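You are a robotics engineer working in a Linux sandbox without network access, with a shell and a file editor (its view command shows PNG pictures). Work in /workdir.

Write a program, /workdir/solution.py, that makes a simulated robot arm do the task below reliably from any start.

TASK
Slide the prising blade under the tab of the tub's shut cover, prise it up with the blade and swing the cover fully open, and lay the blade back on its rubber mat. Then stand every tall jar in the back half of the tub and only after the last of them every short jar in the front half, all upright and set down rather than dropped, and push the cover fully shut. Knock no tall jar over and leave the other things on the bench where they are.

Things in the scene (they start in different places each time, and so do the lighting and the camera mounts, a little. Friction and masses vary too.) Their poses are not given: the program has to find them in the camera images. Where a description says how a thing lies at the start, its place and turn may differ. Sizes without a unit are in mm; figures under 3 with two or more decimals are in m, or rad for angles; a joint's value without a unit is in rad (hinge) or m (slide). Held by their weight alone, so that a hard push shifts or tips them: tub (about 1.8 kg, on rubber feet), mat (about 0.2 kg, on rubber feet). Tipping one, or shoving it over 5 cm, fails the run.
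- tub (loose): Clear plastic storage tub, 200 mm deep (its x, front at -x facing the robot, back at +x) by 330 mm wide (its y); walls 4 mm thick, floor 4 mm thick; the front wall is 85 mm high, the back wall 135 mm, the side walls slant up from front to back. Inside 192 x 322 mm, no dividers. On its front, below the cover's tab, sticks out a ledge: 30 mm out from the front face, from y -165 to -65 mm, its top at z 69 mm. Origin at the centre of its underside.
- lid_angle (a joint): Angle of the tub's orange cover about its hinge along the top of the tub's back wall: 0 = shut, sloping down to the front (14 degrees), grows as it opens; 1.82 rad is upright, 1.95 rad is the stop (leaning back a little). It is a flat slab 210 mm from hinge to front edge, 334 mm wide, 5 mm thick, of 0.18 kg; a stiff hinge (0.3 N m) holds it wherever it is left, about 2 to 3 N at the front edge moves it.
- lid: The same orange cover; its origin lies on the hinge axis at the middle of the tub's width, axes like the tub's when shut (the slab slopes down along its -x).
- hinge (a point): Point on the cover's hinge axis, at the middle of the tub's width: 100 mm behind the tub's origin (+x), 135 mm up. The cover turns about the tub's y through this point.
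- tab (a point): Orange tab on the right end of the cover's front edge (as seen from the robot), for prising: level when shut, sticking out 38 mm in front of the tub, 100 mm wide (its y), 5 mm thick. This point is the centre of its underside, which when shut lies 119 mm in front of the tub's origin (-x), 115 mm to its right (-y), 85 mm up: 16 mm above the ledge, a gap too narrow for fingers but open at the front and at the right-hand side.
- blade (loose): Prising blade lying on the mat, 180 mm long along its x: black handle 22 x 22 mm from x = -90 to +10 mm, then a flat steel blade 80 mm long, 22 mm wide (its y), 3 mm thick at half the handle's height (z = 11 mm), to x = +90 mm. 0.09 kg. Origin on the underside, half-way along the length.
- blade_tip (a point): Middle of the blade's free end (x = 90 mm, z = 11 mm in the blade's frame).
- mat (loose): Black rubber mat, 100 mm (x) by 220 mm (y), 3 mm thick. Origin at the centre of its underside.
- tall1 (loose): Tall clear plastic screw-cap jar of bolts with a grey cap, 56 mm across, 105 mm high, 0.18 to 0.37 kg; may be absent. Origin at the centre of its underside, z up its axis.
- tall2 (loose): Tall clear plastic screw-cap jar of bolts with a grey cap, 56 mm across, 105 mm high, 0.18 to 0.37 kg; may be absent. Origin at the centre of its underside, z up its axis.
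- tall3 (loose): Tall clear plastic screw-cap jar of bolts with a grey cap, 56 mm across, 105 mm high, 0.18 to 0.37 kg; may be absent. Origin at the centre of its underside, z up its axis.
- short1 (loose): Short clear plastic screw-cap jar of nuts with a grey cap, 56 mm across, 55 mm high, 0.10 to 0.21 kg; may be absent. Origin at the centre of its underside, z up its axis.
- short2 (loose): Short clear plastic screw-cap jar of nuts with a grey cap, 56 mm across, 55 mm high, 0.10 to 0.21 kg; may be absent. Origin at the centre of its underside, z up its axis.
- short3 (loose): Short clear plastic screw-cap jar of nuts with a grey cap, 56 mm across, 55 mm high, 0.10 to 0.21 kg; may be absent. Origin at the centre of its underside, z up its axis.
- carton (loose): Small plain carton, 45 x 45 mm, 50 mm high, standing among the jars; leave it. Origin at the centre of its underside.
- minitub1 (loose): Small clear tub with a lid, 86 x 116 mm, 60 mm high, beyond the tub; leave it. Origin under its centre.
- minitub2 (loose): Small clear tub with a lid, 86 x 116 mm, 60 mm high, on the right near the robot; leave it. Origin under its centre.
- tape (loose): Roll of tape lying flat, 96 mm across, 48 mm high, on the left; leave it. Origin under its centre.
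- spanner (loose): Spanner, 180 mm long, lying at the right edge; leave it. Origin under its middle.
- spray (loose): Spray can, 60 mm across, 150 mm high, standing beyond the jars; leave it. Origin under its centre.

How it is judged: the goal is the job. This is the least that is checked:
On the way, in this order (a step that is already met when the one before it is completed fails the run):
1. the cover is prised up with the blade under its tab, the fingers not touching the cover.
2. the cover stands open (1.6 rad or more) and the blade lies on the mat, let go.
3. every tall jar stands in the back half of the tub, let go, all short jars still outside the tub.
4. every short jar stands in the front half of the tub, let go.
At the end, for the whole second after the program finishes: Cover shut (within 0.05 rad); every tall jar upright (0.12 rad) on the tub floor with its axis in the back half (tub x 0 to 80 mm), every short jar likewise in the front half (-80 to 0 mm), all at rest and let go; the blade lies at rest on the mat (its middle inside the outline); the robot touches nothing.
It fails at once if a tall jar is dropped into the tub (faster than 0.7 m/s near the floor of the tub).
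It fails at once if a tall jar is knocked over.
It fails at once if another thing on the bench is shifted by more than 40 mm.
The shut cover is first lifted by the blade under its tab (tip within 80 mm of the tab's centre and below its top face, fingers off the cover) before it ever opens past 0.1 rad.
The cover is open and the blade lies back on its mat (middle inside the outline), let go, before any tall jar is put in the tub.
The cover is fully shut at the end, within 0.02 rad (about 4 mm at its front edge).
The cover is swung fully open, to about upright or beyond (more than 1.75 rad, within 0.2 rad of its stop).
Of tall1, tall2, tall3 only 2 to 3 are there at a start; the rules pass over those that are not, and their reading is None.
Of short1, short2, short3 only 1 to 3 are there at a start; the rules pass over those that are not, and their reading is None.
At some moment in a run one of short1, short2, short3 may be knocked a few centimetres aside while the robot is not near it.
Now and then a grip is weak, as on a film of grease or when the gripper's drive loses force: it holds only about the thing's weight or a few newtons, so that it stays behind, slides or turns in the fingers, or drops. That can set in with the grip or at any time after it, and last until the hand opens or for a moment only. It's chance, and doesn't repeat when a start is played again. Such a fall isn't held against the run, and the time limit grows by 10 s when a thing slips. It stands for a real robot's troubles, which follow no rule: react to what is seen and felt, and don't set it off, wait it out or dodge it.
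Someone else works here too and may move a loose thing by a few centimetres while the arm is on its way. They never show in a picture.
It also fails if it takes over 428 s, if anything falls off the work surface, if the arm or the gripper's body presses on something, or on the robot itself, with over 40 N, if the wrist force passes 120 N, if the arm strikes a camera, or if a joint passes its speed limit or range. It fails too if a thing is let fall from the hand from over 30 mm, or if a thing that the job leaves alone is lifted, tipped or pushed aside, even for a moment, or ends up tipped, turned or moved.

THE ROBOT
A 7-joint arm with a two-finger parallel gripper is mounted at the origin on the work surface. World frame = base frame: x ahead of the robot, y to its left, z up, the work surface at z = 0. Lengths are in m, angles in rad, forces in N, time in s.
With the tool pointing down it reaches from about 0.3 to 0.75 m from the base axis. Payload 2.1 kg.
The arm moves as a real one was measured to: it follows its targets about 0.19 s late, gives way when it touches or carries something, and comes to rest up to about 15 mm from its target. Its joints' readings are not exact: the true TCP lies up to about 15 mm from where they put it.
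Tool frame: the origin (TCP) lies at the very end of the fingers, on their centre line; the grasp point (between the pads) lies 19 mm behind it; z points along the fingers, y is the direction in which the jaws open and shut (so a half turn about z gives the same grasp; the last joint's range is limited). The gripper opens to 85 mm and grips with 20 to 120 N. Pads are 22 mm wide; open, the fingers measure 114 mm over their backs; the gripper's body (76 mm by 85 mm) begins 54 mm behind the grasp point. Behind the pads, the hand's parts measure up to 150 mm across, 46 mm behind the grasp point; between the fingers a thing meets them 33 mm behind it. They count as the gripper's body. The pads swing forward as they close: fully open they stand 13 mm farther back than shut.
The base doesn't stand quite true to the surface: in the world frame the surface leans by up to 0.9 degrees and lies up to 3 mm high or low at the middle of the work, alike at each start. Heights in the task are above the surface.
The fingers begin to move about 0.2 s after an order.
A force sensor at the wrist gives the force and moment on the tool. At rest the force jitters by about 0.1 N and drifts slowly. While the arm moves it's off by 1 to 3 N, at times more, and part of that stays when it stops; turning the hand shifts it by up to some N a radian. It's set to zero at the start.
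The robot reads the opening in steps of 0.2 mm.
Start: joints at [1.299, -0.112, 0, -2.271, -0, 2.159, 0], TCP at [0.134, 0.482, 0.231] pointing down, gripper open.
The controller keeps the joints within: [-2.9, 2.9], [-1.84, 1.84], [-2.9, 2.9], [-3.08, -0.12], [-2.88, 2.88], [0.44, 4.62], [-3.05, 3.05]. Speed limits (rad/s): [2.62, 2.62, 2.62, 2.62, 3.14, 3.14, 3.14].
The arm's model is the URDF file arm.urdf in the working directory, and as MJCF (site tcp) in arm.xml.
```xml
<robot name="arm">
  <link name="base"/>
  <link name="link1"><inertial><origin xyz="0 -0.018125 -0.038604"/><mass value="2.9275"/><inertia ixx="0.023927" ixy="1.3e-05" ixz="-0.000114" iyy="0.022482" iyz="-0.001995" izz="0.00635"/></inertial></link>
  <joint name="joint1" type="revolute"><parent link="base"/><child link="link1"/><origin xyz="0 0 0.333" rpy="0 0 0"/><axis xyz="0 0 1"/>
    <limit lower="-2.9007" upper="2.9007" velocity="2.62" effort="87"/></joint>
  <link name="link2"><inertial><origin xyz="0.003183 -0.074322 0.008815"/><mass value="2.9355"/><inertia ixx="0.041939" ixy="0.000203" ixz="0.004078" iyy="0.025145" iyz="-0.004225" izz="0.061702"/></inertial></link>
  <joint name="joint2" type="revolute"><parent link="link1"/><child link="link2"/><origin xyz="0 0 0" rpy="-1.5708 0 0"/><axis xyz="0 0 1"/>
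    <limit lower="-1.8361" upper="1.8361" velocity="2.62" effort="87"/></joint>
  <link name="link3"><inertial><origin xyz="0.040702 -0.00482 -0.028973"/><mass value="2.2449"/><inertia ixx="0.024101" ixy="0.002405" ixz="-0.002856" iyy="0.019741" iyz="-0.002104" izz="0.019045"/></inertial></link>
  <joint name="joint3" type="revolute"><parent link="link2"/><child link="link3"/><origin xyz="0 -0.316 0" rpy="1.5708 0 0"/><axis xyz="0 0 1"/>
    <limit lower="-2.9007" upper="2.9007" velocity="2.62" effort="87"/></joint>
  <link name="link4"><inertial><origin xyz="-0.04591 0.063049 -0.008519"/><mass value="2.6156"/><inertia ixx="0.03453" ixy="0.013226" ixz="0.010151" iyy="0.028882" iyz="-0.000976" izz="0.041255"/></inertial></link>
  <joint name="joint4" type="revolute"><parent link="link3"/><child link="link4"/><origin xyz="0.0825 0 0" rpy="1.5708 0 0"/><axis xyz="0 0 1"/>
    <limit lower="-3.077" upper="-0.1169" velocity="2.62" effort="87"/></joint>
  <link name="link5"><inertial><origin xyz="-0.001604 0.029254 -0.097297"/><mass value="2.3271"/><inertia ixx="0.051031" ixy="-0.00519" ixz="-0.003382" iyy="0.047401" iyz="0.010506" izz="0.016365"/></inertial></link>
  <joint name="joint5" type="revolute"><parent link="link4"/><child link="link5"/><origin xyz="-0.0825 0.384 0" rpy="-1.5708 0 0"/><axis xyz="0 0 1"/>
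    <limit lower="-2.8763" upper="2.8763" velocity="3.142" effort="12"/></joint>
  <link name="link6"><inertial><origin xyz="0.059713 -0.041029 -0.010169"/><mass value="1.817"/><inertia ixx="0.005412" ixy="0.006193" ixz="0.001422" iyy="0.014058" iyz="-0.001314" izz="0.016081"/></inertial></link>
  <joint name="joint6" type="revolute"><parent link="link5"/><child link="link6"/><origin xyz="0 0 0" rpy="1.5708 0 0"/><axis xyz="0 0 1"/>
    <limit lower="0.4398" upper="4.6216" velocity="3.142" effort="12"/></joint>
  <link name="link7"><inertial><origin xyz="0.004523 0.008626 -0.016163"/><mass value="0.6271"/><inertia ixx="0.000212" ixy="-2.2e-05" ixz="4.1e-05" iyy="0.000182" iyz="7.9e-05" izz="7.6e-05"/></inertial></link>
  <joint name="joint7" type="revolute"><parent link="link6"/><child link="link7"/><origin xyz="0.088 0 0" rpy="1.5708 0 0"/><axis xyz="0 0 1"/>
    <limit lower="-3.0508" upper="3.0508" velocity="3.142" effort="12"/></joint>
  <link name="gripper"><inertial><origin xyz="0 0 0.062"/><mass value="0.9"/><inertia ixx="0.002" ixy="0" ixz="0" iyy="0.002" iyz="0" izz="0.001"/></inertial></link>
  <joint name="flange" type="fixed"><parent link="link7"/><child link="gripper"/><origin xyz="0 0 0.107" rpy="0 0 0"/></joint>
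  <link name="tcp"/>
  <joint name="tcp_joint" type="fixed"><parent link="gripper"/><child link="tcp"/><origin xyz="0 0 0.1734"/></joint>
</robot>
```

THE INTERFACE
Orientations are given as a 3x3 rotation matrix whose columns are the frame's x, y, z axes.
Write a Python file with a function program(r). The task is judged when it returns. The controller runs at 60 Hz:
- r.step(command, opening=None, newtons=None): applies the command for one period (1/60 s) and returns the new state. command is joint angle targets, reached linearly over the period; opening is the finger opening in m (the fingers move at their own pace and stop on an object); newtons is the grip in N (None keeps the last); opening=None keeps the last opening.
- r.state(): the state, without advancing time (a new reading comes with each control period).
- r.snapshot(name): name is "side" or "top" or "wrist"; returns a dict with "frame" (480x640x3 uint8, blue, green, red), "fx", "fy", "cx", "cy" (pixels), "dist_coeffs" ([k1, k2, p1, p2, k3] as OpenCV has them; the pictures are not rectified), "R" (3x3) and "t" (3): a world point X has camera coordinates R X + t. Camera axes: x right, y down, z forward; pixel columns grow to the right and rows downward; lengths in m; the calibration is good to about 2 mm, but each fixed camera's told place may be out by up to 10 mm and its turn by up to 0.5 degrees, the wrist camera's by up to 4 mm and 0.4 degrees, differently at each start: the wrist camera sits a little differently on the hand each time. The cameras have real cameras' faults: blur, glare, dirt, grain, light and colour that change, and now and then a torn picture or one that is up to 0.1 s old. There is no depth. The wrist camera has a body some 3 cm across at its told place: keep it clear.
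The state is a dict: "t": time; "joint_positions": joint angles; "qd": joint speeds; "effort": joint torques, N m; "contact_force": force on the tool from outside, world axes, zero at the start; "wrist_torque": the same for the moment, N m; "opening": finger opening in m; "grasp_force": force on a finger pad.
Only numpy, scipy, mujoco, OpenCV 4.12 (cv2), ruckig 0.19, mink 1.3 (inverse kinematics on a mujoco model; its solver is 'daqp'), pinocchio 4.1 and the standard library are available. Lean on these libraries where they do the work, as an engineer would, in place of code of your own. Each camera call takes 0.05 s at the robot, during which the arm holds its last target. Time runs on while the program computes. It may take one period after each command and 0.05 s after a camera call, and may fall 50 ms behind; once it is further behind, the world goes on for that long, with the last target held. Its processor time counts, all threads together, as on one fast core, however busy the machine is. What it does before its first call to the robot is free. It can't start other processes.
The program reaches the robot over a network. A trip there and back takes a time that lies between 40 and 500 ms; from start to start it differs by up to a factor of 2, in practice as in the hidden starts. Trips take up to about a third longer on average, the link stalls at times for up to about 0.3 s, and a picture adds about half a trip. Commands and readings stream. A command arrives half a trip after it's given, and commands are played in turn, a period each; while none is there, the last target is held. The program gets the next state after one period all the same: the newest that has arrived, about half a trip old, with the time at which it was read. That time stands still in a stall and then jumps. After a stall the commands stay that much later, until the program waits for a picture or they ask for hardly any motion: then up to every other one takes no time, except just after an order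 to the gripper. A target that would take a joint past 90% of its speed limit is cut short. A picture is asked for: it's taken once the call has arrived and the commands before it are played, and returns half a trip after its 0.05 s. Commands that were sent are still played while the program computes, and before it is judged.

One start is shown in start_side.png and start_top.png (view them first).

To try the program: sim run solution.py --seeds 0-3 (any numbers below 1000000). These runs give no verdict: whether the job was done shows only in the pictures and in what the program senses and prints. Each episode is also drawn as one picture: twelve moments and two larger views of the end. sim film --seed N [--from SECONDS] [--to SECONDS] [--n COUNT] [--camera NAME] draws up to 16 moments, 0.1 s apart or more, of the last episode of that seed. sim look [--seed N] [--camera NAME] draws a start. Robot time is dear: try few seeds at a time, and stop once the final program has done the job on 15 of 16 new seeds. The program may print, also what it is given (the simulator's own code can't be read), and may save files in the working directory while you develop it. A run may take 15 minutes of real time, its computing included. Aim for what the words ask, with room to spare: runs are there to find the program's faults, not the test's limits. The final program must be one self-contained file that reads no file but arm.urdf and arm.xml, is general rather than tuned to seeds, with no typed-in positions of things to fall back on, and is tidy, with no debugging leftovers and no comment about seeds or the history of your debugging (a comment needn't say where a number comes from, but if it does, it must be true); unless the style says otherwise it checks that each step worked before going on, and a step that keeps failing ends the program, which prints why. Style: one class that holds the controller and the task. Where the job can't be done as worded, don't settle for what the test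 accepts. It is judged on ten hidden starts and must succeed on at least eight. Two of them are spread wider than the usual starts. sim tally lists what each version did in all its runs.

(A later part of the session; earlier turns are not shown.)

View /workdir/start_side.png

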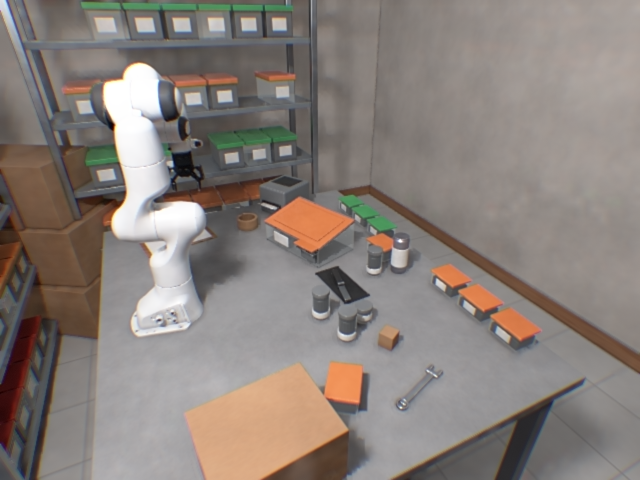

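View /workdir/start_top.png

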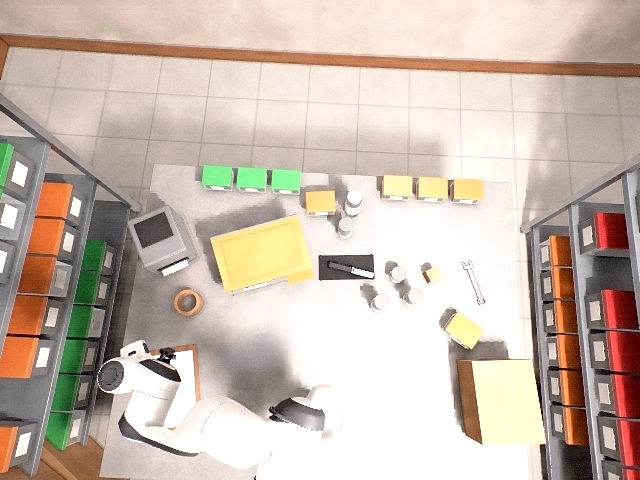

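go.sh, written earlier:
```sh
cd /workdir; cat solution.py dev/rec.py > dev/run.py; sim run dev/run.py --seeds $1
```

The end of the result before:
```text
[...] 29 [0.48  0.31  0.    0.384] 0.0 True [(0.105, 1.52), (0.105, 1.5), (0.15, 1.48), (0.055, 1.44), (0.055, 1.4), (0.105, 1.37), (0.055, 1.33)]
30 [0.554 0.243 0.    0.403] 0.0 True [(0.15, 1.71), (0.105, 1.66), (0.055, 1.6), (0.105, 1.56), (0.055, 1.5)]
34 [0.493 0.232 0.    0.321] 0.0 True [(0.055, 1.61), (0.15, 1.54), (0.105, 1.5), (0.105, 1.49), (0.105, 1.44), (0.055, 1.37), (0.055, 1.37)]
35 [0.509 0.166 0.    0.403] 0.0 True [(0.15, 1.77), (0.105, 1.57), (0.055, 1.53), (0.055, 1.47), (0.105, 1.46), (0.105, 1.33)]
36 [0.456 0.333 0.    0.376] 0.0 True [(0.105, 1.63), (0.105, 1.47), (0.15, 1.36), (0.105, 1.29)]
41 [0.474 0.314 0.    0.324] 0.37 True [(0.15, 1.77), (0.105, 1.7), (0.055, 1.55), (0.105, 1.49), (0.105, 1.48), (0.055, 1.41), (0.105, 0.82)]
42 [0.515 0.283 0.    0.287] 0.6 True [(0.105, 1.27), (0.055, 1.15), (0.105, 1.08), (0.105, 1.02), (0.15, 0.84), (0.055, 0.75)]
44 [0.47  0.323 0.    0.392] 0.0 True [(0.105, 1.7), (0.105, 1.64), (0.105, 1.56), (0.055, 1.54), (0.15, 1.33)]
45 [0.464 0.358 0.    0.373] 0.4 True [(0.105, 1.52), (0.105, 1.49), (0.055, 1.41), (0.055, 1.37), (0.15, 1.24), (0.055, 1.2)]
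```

```bash
cd /workdir && python - <<'E'
s=open('solution.py').read()
a="    least_merit *= max(1 - 0.7 * np.mean([view.washed_out for view in views]), 0.65)\n"
assert a in s
s=s.replace(a,"    least_merit *= np.interp(np.mean([view.washed_out for view in views]), (0.35, 0.6), (1, 0.65))\n")
s=s.replace('''best first; each has its centre and height."""''','''best first; each has its centre and height.

    Washed-out pictures show only part of a rim, so less merit is asked of them."""''')
open('solution.py','w').write(s)
E
sh dev/go.sh 506,669,675,618 | grep -v -e drawn -e printed; sim tally | tail -2
```

```text
seed 506: ran (266.19 s, 10.64 s of it while the program computed)
  peaks (forces smoothed over 0.04 s; joint_speed as a share of its limit): {'wrist_N': 21.76, 'joint_speed': 0.45}; upsets: ['short3 knocked at 39.4 s', 'tub was moved 34 mm at 97.0 s']
      22.5 s  found 3 tall and 2 short jars
      80.0 s  the cover stands at 1.96 rad
      81.4 s  the cover is open and the blade lies on its mat
     100.5 s  the jar met something on its way down
     102.8 s  the tub has been moved
     113.5 s  a tall jar stands at x 0.051, y 0.001 in the tub
     138.7 s  a tall jar stands at x 0.054, y 0.085 in the tub
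     163.3 s  a tall jar stands at x 0.053, y -0.090 in the tub
     163.3 s  3 tall jars are stowed
     188.1 s  a short jar stands at x -0.050, y -0.000 in the tub
     228.8 s  a short jar stands at x -0.045, y 0.088 in the tub
     237.4 s  2 short jars are stowed
     241.4 s  the cover stands at 1.96 rad
     254.0 s  the cover stands at 0.00 rad
     264.7 s  the cover stands at 0.00 rad
     264.7 s  done
    saved 47
seed 669: ran (186.92 s, 21.63 s of it while the program computed)
  peaks (forces smoothed over 0.04 s; joint_speed as a share of its limit): {'wrist_N': 8.64, 'joint_speed': 0.45}; upsets: ['short2 knocked at 57.9 s']
      23.4 s  found 3 tall and 2 short jars
      40.1 s  the blade has slipped
      54.5 s  the blade has slipped
      73.4 s  the blade has slipped
      98.0 s  the blade has slipped
     123.3 s  the blade has slipped
     148.2 s  the blade has slipped
     173.0 s  the blade has slipped
     183.9 s  stopped: the cover could not be opened and the blade laid back
    saved 46
seed 675: ran (288.57 s, 13.18 s of it while the program computed)
  peaks (forces smoothed over 0.04 s; joint_speed as a share of its limit): {'wrist_N': 19.9, 'joint_speed': 0.45}; upsets: ['tub was moved 21 mm at 115.6 s']
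      23.5 s  found 2 tall and 3 short jars
      39.1 s  the blade has slipped
      98.4 s  the cover stands at 1.95 rad
      99.8 s  the cover is open and the blade lies on its mat
     123.1 s  the tub has been moved
     123.1 s  the jar stands off its place
     145.3 s  a tall jar stands at x 0.053, y 0.000 in the tub
     172.1 s  a tall jar stands at x 0.055, y 0.087 in the tub
     181.1 s  2 tall jars are stowed
     205.5 s  a short jar stands at x -0.040, y 0.000 in the tub
     232.8 s  a short jar stands at x -0.040, y 0.088 in the tub
     260.9 s  a short jar stands at x -0.040, y -0.087 in the tub
     260.9 s  3 short jars are stowed
     262.7 s  the cover stands at 1.95 rad
     276.0 s  the cover stands at 0.00 rad
     287.0 s  the cover stands at 0.00 rad
     287.0 s  done
    saved 49
seed 618: ran (283.42 s, 14.16 s of it while the program computed)
  peaks (forces smoothed over 0.04 s; joint_speed as a share of its limit): {'wrist_N': 23.1, 'joint_speed': 0.45}
      24.6 s  found 3 tall and 1 short jars
      51.4 s  the blade did not go under the tab
      59.3 s  the blade did not go under the tab
      67.5 s  the blade did not go under the tab
      70.8 s  the blade has slipped
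      86.1 s  the cover stands at 0.00 rad
     144.4 s  the cover stands at 1.96 rad
     145.9 s  the cover is open and the blade lies on its mat
     171.1 s  a tall jar stands at x 0.051, y -0.001 in the tub
     198.5 s  a tall jar stands at x 0.051, y 0.085 in the tub
     226.9 s  a tall jar stands at x 0.051, y -0.087 in the tub
     226.9 s  3 tall jars are stowed
     254.5 s  a short jar stands at x -0.046, y -0.001 in the tub
     263.8 s  1 short jars are stowed
     268.1 s  the cover stands at 1.96 rad
     281.8 s  the cover stands at 0.00 rad
     281.8 s  done
    saved 48
4 run
version 25, dev/run.py: 4 runs, on seeds 506,618,669,675; peak wrist force 23 N, highest fall 0 mm, largest shift of a thing to be left alone 0 mm
The program as it stands hasn't run.
```

```bash
cd /workdir && cat > dev/t14.py <<'E'
from off import *
def firm(T,v):
    point,axes=T.tool(v.q); plain=SimpleNamespace(**{**vars(v),"valid":np.ones_like(v.valid)})
    return fit_outline([plain],lambda p,_:(((FLAT_BLADE.held-BLADE_GRIP)@rot_y(p[3]).T+p[:3])*(-1,1,-1))@axes.T+point,np.zeros(4),(0.004,0.002,0.002,0.04),(14,6,3))
for k in (48,46,49):
    L,P=pickle.load(open(f'data/r{k}.pkl','rb')); T,V,P=replay(k); T.tip=np.array([-.12,0,-.0095]); print(k)
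    for v,p in zip(V,P):
        if .015<p['state']['opening']<.025 and p['state']['t']<110: print('  ',round(p['state']['t'],1),*firm(T,v),round(p['state']['grasp_force']),round(v.washed_out,2))
    if k==48:
      for row in L[(L[:,0]>46)&(L[:,0]<51)][::12]:
        p,ax=T.tool(row[8:15]); print(round(row[0],2),local(T.tub,p+ax@T.tip),(row[15:18]@rot_z(T.tub[3])).round(1),round(row[22]))
E
python dev/t14.py; python dev/pics.py 46 36 100
```

View /workdir/pics/m.png

```text
48
   41.2 [-0.0007 -0.0011 -0.0016  0.037 ] 1.0 100 0.0
   45.9 [ 0.0004 -0.0007 -0.0018 -0.0136] 1.0 100 0.0
   54.1 [-0.0057  0.0001 -0.0036  0.0681] 0.8856337576201467 103 0.0
   62.1 [-0.0057  0.0002 -0.0032  0.0675] 0.8900588064482717 103 0.0
   70.8 [-0.0061 -0.0005 -0.0043  0.1019] 0.9426559101451527 103 0.0
   101.2 [ 0.      0.0004 -0.0013  0.0208] 1.0 99 0.0
   104.8 [ 0.0004  0.0005 -0.0006  0.0196] 0.9242424242424242 99 0.0
46.09 [-0.2063 -0.0001  0.2584] [ 2.   3.1 -1. ] 16
46.29 [-0.2064 -0.0001  0.2584] [ 2.1  3.3 -1.3] 103
46.49 [-0.2064 -0.0001  0.2584] [ 2.   3.2 -1.1] 103
46.7 [-0.205  -0.0022  0.2555] [2.2 4.2 1.4] 103
46.89 [-0.1901 -0.0262  0.2292] [2.3 2.8 0.1] 103
47.1 [-0.1695 -0.0753  0.1821] [ 1.9  2.5 -0.8] 103
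47.3 [-0.1624 -0.1112  0.1521] [ 2.9  1.6 -1.7] 103
47.5 [-0.1625 -0.118   0.1474] [ 3.4  2.6 -0.6] 103
47.69 [-0.1622 -0.1186  0.1465] [ 3.   2.9 -0.8] 103
47.88 [-0.1551 -0.1197  0.1427] [ 2.8  2.7 -0.6] 103
48.1 [-0.1346 -0.1195  0.1328] [ 3.6  2.6 -0.8] 103
48.28 [-0.1236 -0.1189  0.124 ] [ 3.7  2.3 -0.5] 103
48.49 [-0.1197 -0.1189  0.115 ] [ 3.   2.4 -0.6] 103
48.7 [-0.1197 -0.1186  0.1072] [ 3.   2.3 -1. ] 103
48.88 [-0.1194 -0.1186  0.1062] [3.  2.3 0.4] 103
49.09 [-0.1194 -0.1186  0.1062] [3.1 2.4 0.5] 103
49.3 [-0.1194 -0.1186  0.1062] [2.7 2.4 0.6] 103
49.48 [-0.1193 -0.1186  0.1062] [2.9 2.3 0.6] 103
49.7 [-0.1186 -0.1188  0.1054] [2.6 2.1 1.7] 103
49.88 [-0.1173 -0.1191  0.1046] [2.  2.4 3. ] 103
50.09 [-0.116  -0.1196  0.1035] [2.  2.2 5. ] 103
50.3 [-0.1147 -0.12    0.1025] [0.9 2.1 6.5] 104
50.5 [-0.1142 -0.1202  0.1028] [1.5 2.3 6. ] 104
50.69 [-0.1138 -0.1203  0.1055] [3.6 2.9 1.5] 103
50.88 [-0.1176 -0.1197  0.1074] [ 4.4  2.2 -0.4] 103
46
   40.1 [ 0.0019  0.0009  0.0035 -0.0321] 0.7878787878787878 25 0.64
   54.5 [ 0.0017  0.0009  0.0035 -0.0271] 0.7727272727272727 33 0.63
   69.6 [ 0.0013  0.001   0.0033 -0.0206] 0.7272727272727273 100 0.66
   73.4 [-0.0008  0.0007  0.0013  0.0082] 0.46977702054110443 100 0.83
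   75.8 [-0.0008  0.0004  0.0014  0.0096] 0.6666666666666666 100 0.84
   94.3 [ 0.0017  0.0006  0.0032 -0.0304] 0.6212121212121212 100 0.66
   98.0 [-0.0005  0.0004  0.0012  0.0065] 0.4422484311190518 100 0.82
   100.3 [-0.0003  0.      0.0014  0.0043] 0.6818181818181818 100 0.83
49
   39.1 [ 0.0047  0.0001  0.0019 -0.0437] 0.803030303030303 2 0.53
   54.7 [ 0.0039  0.0001  0.002  -0.0325] 0.8484848484848485 100 0.57
   59.5 [ 0.0023  0.      0.001  -0.0067] 0.8510304075298887 100 0.54
   74.1 [ 0.0007 -0.0007 -0.0003  0.0326] 0.5886739095052084 99 0.67
   77.7 [ 0.0023  0.0002  0.0011 -0.0012] 0.7969437801476681 99 0.7
   81.7 [ 0.0027  0.0004  0.0015 -0.0082] 0.7530636642918442 100 0.63
   84.9 [ 0.0017 -0.     -0.      0.0058] 0.7214608625932173 100 0.62
```

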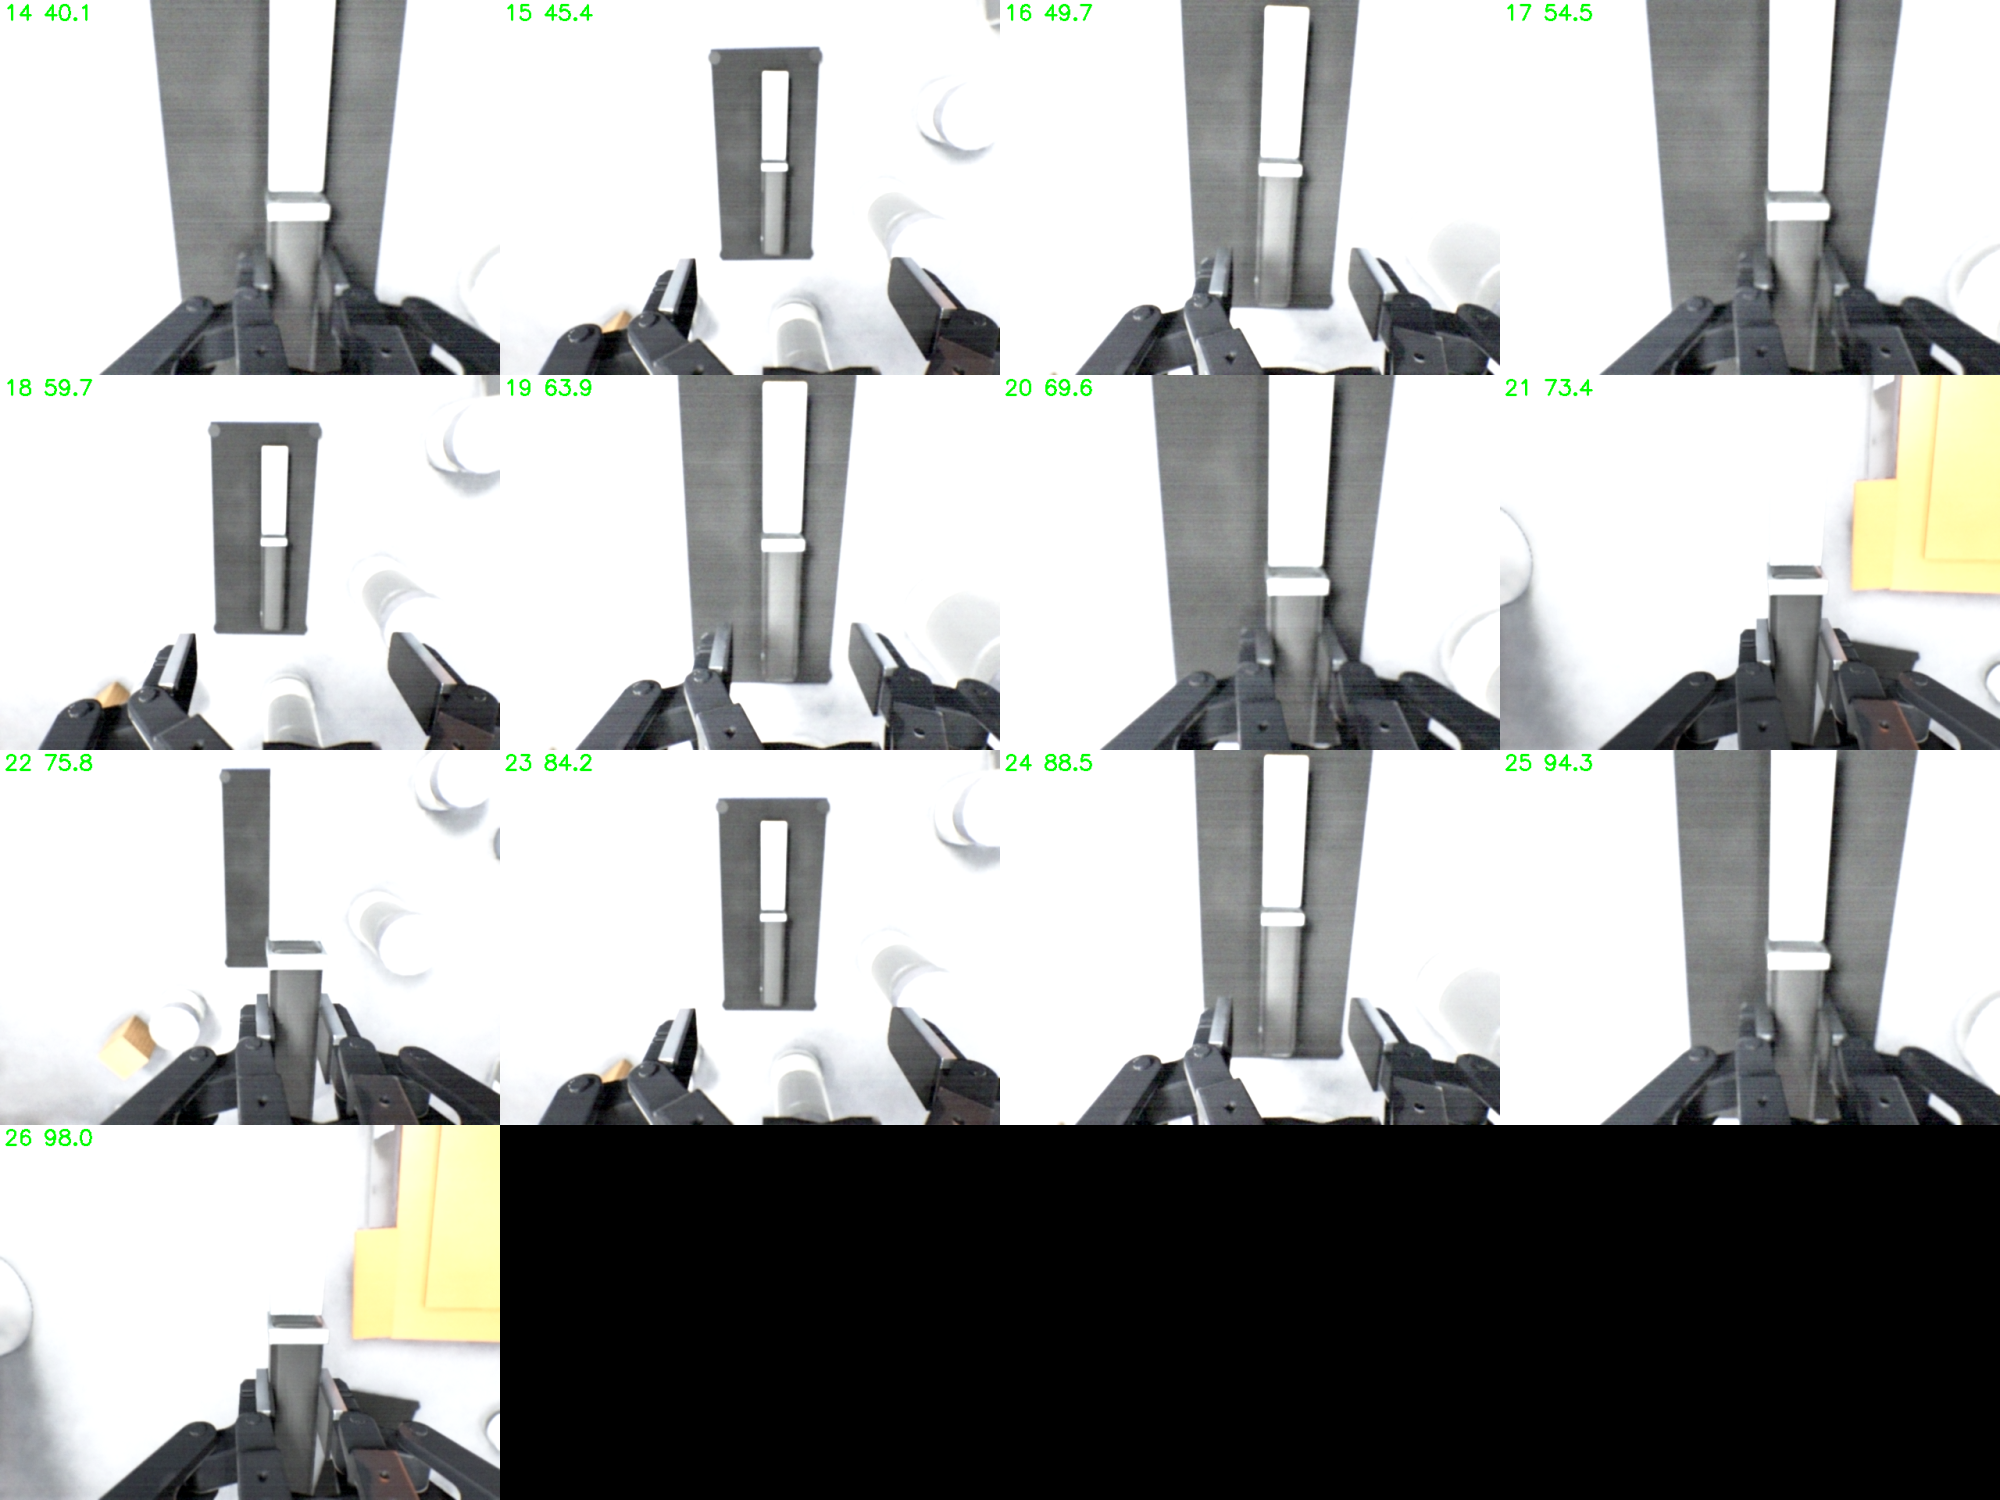

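```bash
cd /workdir && python - <<'E'
s=open('solution.py').read()
a='''        firm = (self.holds(BLADE_WIDTH) and not self.grip_is_weak()
                and support > 0.5 and np.abs'''
assert a in s
s=s.replace(a,'''        firm = (self.holds(BLADE_WIDTH) and not self.grip_is_weak() and support > 0.5 - 0.25 * view.washed_out
                and np.abs''')
open('solution.py','w').write(s)
E
awk 'length>120' solution.py; md5sum solution.py; rm -f dev/final.log; sim run solution.py --seeds 669,700-702 | tee -a dev/final.log | grep -v -e drawn -e 'is open' -e printed; sim tally | tail -1
```

```text
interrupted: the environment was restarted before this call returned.
```

Call bash:
```json
{"restart": true}
```

```bash
cd /workdir; md5sum solution.py; grep -n "washed_out" solution.py; python -c "import ast;ast.parse(open('solution.py').read());print('parses')"; awk 'length>120' solution.py; grep -n -i -e 'DBG' -e 'f"# ' -e pickle -e 'seed' solution.py; cat dev/final.log 2>/dev/null | tail -60; timeout 30 sim tally | tail -8; pgrep -af "sim run"
```

```text
3204f51c393d4208624fb8fd83d94ede  solution.py
249:                           washed_out=np.mean(smooth[..., 1][valid > 0] > 250))
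460:    least_merit *= np.interp(np.mean([view.washed_out for view in views]), (0.35, 0.6), (1, 0.65))
971:        firm = (self.holds(BLADE_WIDTH) and not self.grip_is_weak() and support > 0.5 - 0.25 * view.washed_out
parses
593:        seed = np.array([bearing(pose), 0.2, 0, -2.0, 0, 2.2, np.clip(turn, -2.8, 2.8)])
594:        q = self.solve(pose, seed, 25) if abs(turn) < 2.8 else None
seed 669: ran (191.37 s, 9.92 s of it while the program computed)
  peaks (forces smoothed over 0.04 s; joint_speed as a share of its limit): {'wrist_N': 35.53, 'joint_speed': 0.45}; upsets: ['short2 knocked at 55.7 s']
  printed:
      23.4 s  found 3 tall and 2 short jars
      84.5 s  the cover stands at 1.94 rad
      86.0 s  the cover is open and the blade lies on its mat
     111.0 s  a tall jar stands at x 0.056, y -0.001 in the tub
     133.7 s  the jar met something on its way down
     148.9 s  the jar was lost
     170.9 s  the jar met something on its way down
     176.7 s  the jar met something on its way down
     182.6 s  the jar met something on its way down
     188.7 s  the jar met something on its way down
     189.7 s  stopped: a jar cannot be set down in the tub
version 19, dev/run.py: 2 runs, on seeds 308-309; peak wrist force 13 N, highest fall 0 mm, largest shift of a thing to be left alone 7 mm
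version 20, solution.py: 16 runs, on seeds 400-415; peak wrist force 23 N, highest fall 0 mm, largest shift of a thing to be left alone 219 mm
version 21, solution.py: 11 runs, on seeds 114,400,500-508; peak wrist force 22 N, highest fall 0 mm, largest shift of a thing to be left alone 8 mm
version 22, dev/run.py: 1 runs, on seeds 506; peak wrist force 8 N, highest fall 0 mm, largest shift of a thing to be left alone 0 mm
version 23, dev/snap.py: 93 runs, on seeds 600-679; peak wrist force 0 N, highest fall 0 mm, largest shift of a thing to be left alone 0 mm
version 24, dev/run.py: 4 runs, on seeds 506,618,669,675; peak wrist force 22 N, highest fall 0 mm, largest shift of a thing to be left alone 0 mm
version 25, dev/run.py: 4 runs, on seeds 506,618,669,675; peak wrist force 23 N, highest fall 0 mm, largest shift of a thing to be left alone 0 mm
version 26, solution.py as it stands: 4 runs, on seeds 669,700-702; peak wrist force 36 N, highest fall 0 mm, largest shift of a thing to be left alone 0 mm
```

```bash
cd /workdir && nproc; ls -t pics/film_* | head -5; timeout 390 sim run solution.py --seeds 703-706 > dev/f1.log 2>&1; grep -v -e 'stands at x' -e 'is open' -e printed dev/f1.log; timeout 20 sim tally | tail -1
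```

```text
4
pics/film_190_675.png
pics/film_190_669.png
pics/film_190_618.png
pics/film_190_506.png
pics/film_186_675.png
seed 703: ran (258.95 s, 10.86 s of it while the program computed)
  peaks (forces smoothed over 0.04 s; joint_speed as a share of its limit): {'wrist_N': 24.34, 'joint_speed': 0.45}
      23.5 s  found 3 tall and 3 short jars
      83.8 s  the cover stands at 1.96 rad
     162.9 s  3 tall jars are stowed
     242.0 s  3 short jars are stowed
     243.8 s  the cover stands at 1.96 rad
     257.4 s  the cover stands at 0.00 rad
     257.4 s  done
seed 704: ran (227.5 s, 10.49 s of it while the program computed)
  peaks (forces smoothed over 0.04 s; joint_speed as a share of its limit): {'wrist_N': 24.51, 'joint_speed': 0.45}; upsets: ['short1 knocked at 28.7 s', 'tub was moved 15 mm at 100.0 s']
      22.9 s  found 2 tall and 2 short jars
      82.0 s  the cover stands at 1.96 rad
     100.7 s  the tub has been moved
     146.2 s  2 tall jars are stowed
     208.7 s  2 short jars are stowed
     212.7 s  the cover stands at 1.96 rad
     226.0 s  the cover stands at 0.02 rad
     226.0 s  done
seed 705: ran (220.23 s, 10.16 s of it while the program computed)
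  peaks (forces smoothed over 0.04 s; joint_speed as a share of its limit): {'wrist_N': 18.11, 'joint_speed': 0.45}; upsets: ['short3 knocked at 39.9 s', 'tub was moved 32 mm at 48.0 s']
      23.1 s  found 2 tall and 1 short jars
      51.3 s  the blade did not go under the tab
      55.6 s  the tub has been moved
      93.8 s  the cover stands at 1.96 rad
     128.7 s  the grip on the jar is no good
     162.7 s  2 tall jars are stowed
     201.4 s  1 short jars are stowed
     205.2 s  the cover stands at 1.96 rad
     218.7 s  the cover stands at 0.00 rad
     218.7 s  done
seed 706: ran (218.86 s, 10.11 s of it while the program computed)
  peaks (forces smoothed over 0.04 s; joint_speed as a share of its limit): {'wrist_N': 18.23, 'joint_speed': 0.45}; upsets: ['short2 knocked at 25.9 s']
      23.1 s  found 2 tall and 2 short jars
      81.5 s  the cover stands at 1.96 rad
     141.4 s  2 tall jars are stowed
     200.1 s  2 short jars are stowed
     204.1 s  the cover stands at 1.96 rad
     217.3 s  the cover stands at 0.00 rad
     217.3 s  done
seed 703 drawn, picture: /workdir/pics/film_198_703.png
seed 704 drawn, picture: /workdir/pics/film_198_704.png
seed 705 drawn, picture: /workdir/pics/film_198_705.png
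seed 706 drawn, picture: /workdir/pics/film_198_706.png
4 run
version 26, solution.py as it stands: 8 runs, on seeds 669,700-706; peak wrist force 36 N, highest fall 0 mm, largest shift of a thing to be left alone 1 mm
```

```bash
cd /workdir && (timeout 330 sim run solution.py --seeds 707-710 > dev/f2.log 2>&1); grep -v -e 'stands at x' -e 'is open' -e printed -e drawn dev/f2.log; timeout 15 sim tally | tail -1
cat > dev/ver3.py <<'E'
import subprocess,cv2,numpy as np,glob,os
D=[]
for s in range(700,711):
    f=sorted(glob.glob(f'pics/film_*_{s}.png'),key=os.path.getmtime)
    if f: im=cv2.imread(f[-1])[675:,600:].copy()
    else:
        try:
            o=subprocess.run(f'sim film --seed {s} --n 2 --camera top',shell=True,capture_output=True,text=True,timeout=10); print(s,o.stdout,o.stderr[-200:])
            im=cv2.imread(o.stdout.split('picture: ')[1].strip())[:,600:].copy()
        except Exception as e: im=np.zeros((450,600,3),np.uint8)
    t=im[:20,:150].copy(); im=cv2.resize(im[110:350,130:490],None,fx=1.5,fy=1.5); im[:20,:150]=t; cv2.putText(im,str(s),(5,55),0,1,(0,255,0),2); D.append(im)
D.append(0*D[0]); cv2.imwrite('pics/m.png',np.vstack([np.hstack(D[i:i+4]) for i in (0,4,8)]))
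E
timeout 40 python dev/ver3.py; md5sum solution.py
```

View /workdir/pics/m.png

```text
seed 707: ran (221.77 s, 10.14 s of it while the program computed)
  peaks (forces smoothed over 0.04 s; joint_speed as a share of its limit): {'wrist_N': 19.6, 'joint_speed': 0.45}; upsets: ['short3 knocked at 32.5 s']
      23.0 s  found 2 tall and 2 short jars
      81.9 s  the cover stands at 1.93 rad
     140.3 s  2 tall jars are stowed
     203.7 s  2 short jars are stowed
     207.3 s  the cover stands at 1.93 rad
     220.2 s  the cover stands at 0.00 rad
     220.2 s  done
seed 708: ran (238.52 s, 14.26 s of it while the program computed)
  peaks (forces smoothed over 0.04 s; joint_speed as a share of its limit): {'wrist_N': 19.92, 'joint_speed': 0.45}; upsets: ['short1 knocked at 24.5 s']
      23.9 s  found 2 tall and 1 short jars
      40.0 s  the blade has slipped
      54.9 s  the blade has slipped
     116.5 s  the cover stands at 1.96 rad
     181.8 s  2 tall jars are stowed
     219.1 s  1 short jars are stowed
     223.2 s  the cover stands at 1.96 rad
     237.0 s  the cover stands at 0.00 rad
     237.0 s  done
seed 709: ran (290.18 s, 10.66 s of it while the program computed)
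  peaks (forces smoothed over 0.04 s; joint_speed as a share of its limit): {'wrist_N': 22.14, 'joint_speed': 0.45}; upsets: ['short2 knocked at 61.0 s', 'tub was moved 29 mm at 105.5 s']
      24.4 s  found 3 tall and 2 short jars
      87.2 s  the cover stands at 1.96 rad
     113.8 s  the tub has been moved
     113.8 s  the jar stands off its place
     208.5 s  3 tall jars are stowed
     271.3 s  2 short jars are stowed
     275.1 s  the cover stands at 1.97 rad
     288.6 s  the cover stands at 0.00 rad
     288.6 s  done
seed 710: ran (281.46 s, 10.53 s of it while the program computed)
  peaks (forces smoothed over 0.04 s; joint_speed as a share of its limit): {'wrist_N': 17.54, 'joint_speed': 0.45}; upsets: ['short3 knocked at 52.7 s']
      22.4 s  found 3 tall and 3 short jars
      81.3 s  the cover stands at 1.95 rad
      92.2 s  the grip on the jar is no good
     152.5 s  the grip on the jar is no good
     177.6 s  3 tall jars are stowed
     188.1 s  the grip on the jar is no good
     264.7 s  3 short jars are stowed
     266.4 s  the cover stands at 1.95 rad
     279.9 s  the cover stands at 0.00 rad
     279.9 s  done
4 run
version 26, solution.py as it stands: 12 runs, on seeds 669,700-710; peak wrist force 36 N, highest fall 0 mm, largest shift of a thing to be left alone 1 mm
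700 picture: /workdir/pics/part_54_700.png
 
701 picture: /workdir/pics/part_55_701.png
 
702 picture: /workdir/pics/part_56_702.png
 
3204f51c393d4208624fb8fd83d94ede  solution.py
```

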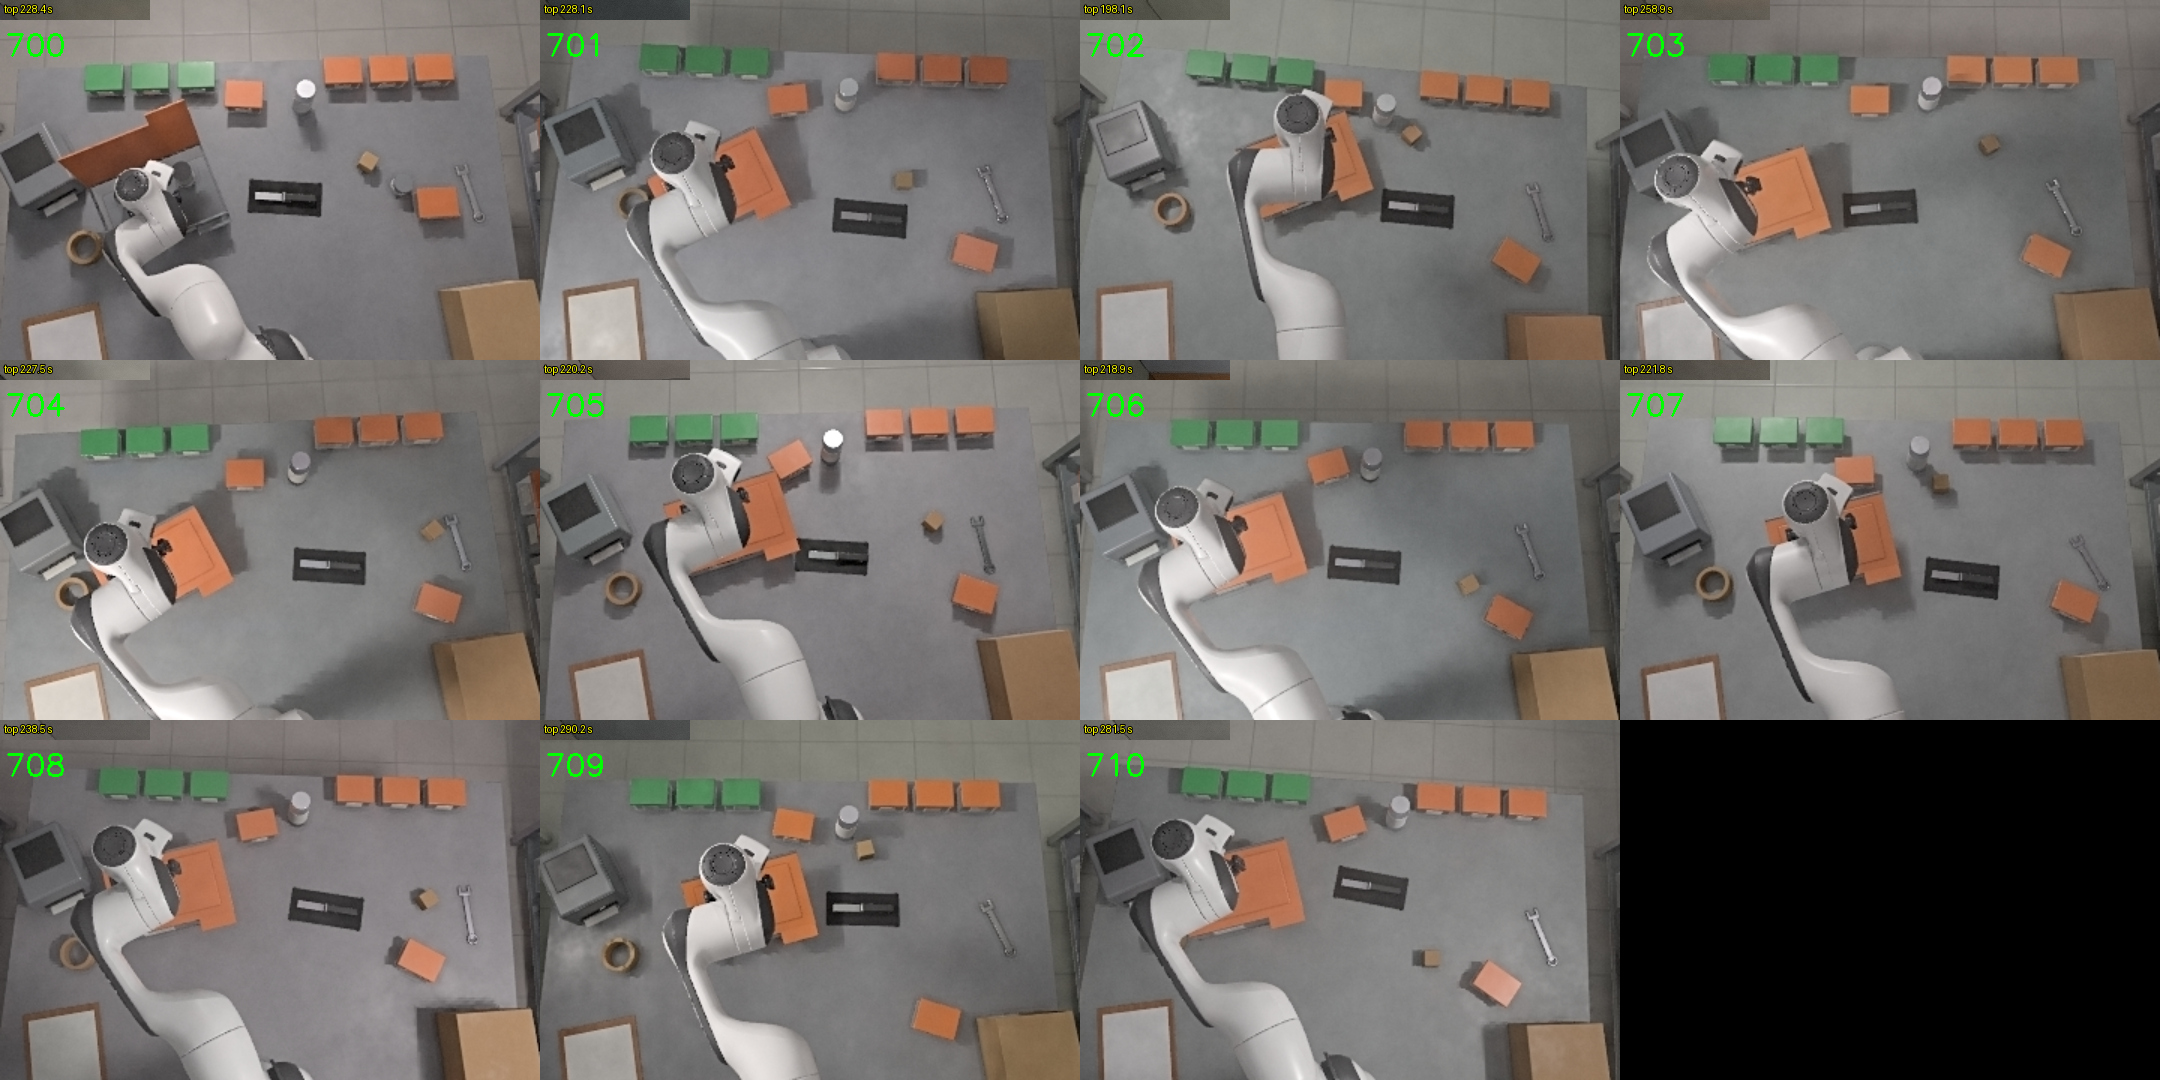

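```bash
cd /workdir && f=$(timeout 25 sim film --seed 700 --from 176 --to 228.4 --n 16 --camera wrist | sed 's/picture: //'); cp $f pics/m.png
```

View /workdir/pics/m.png

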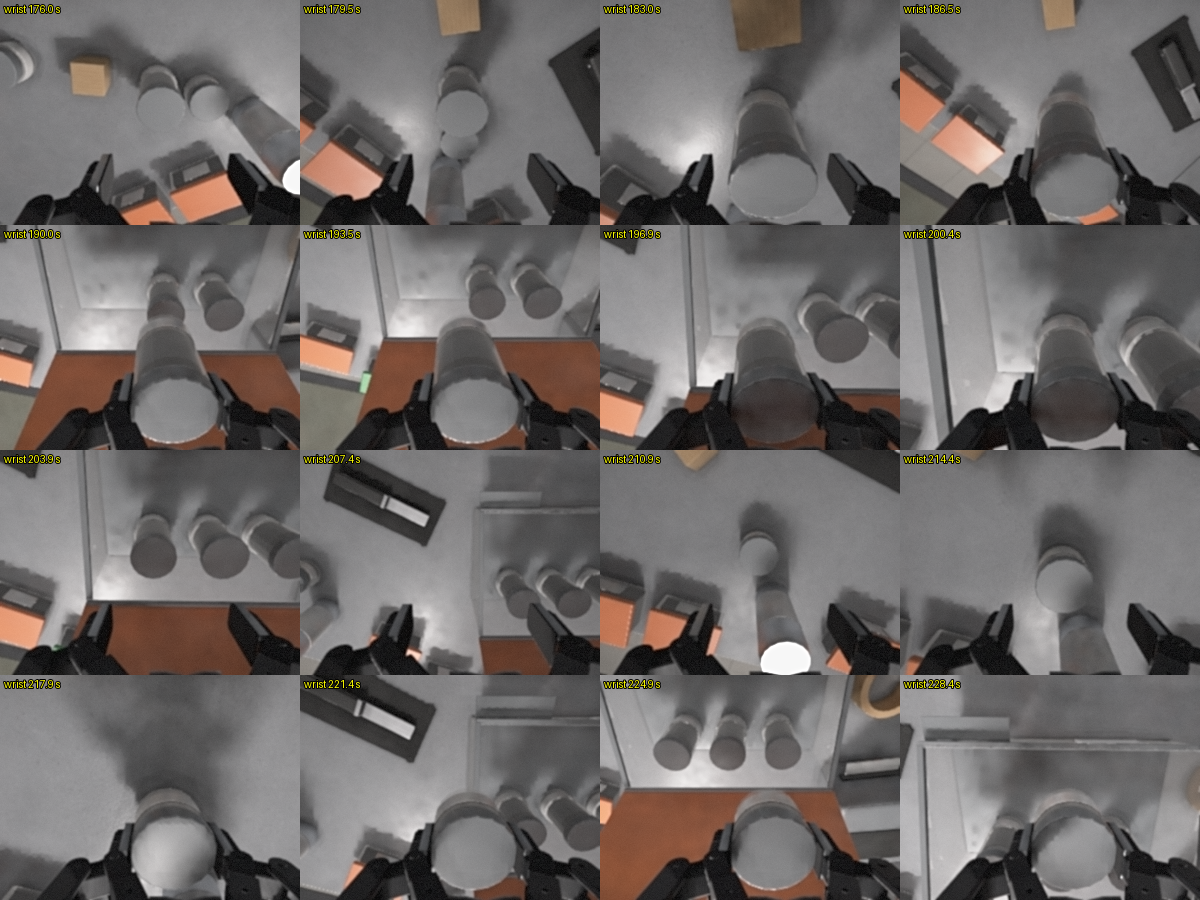

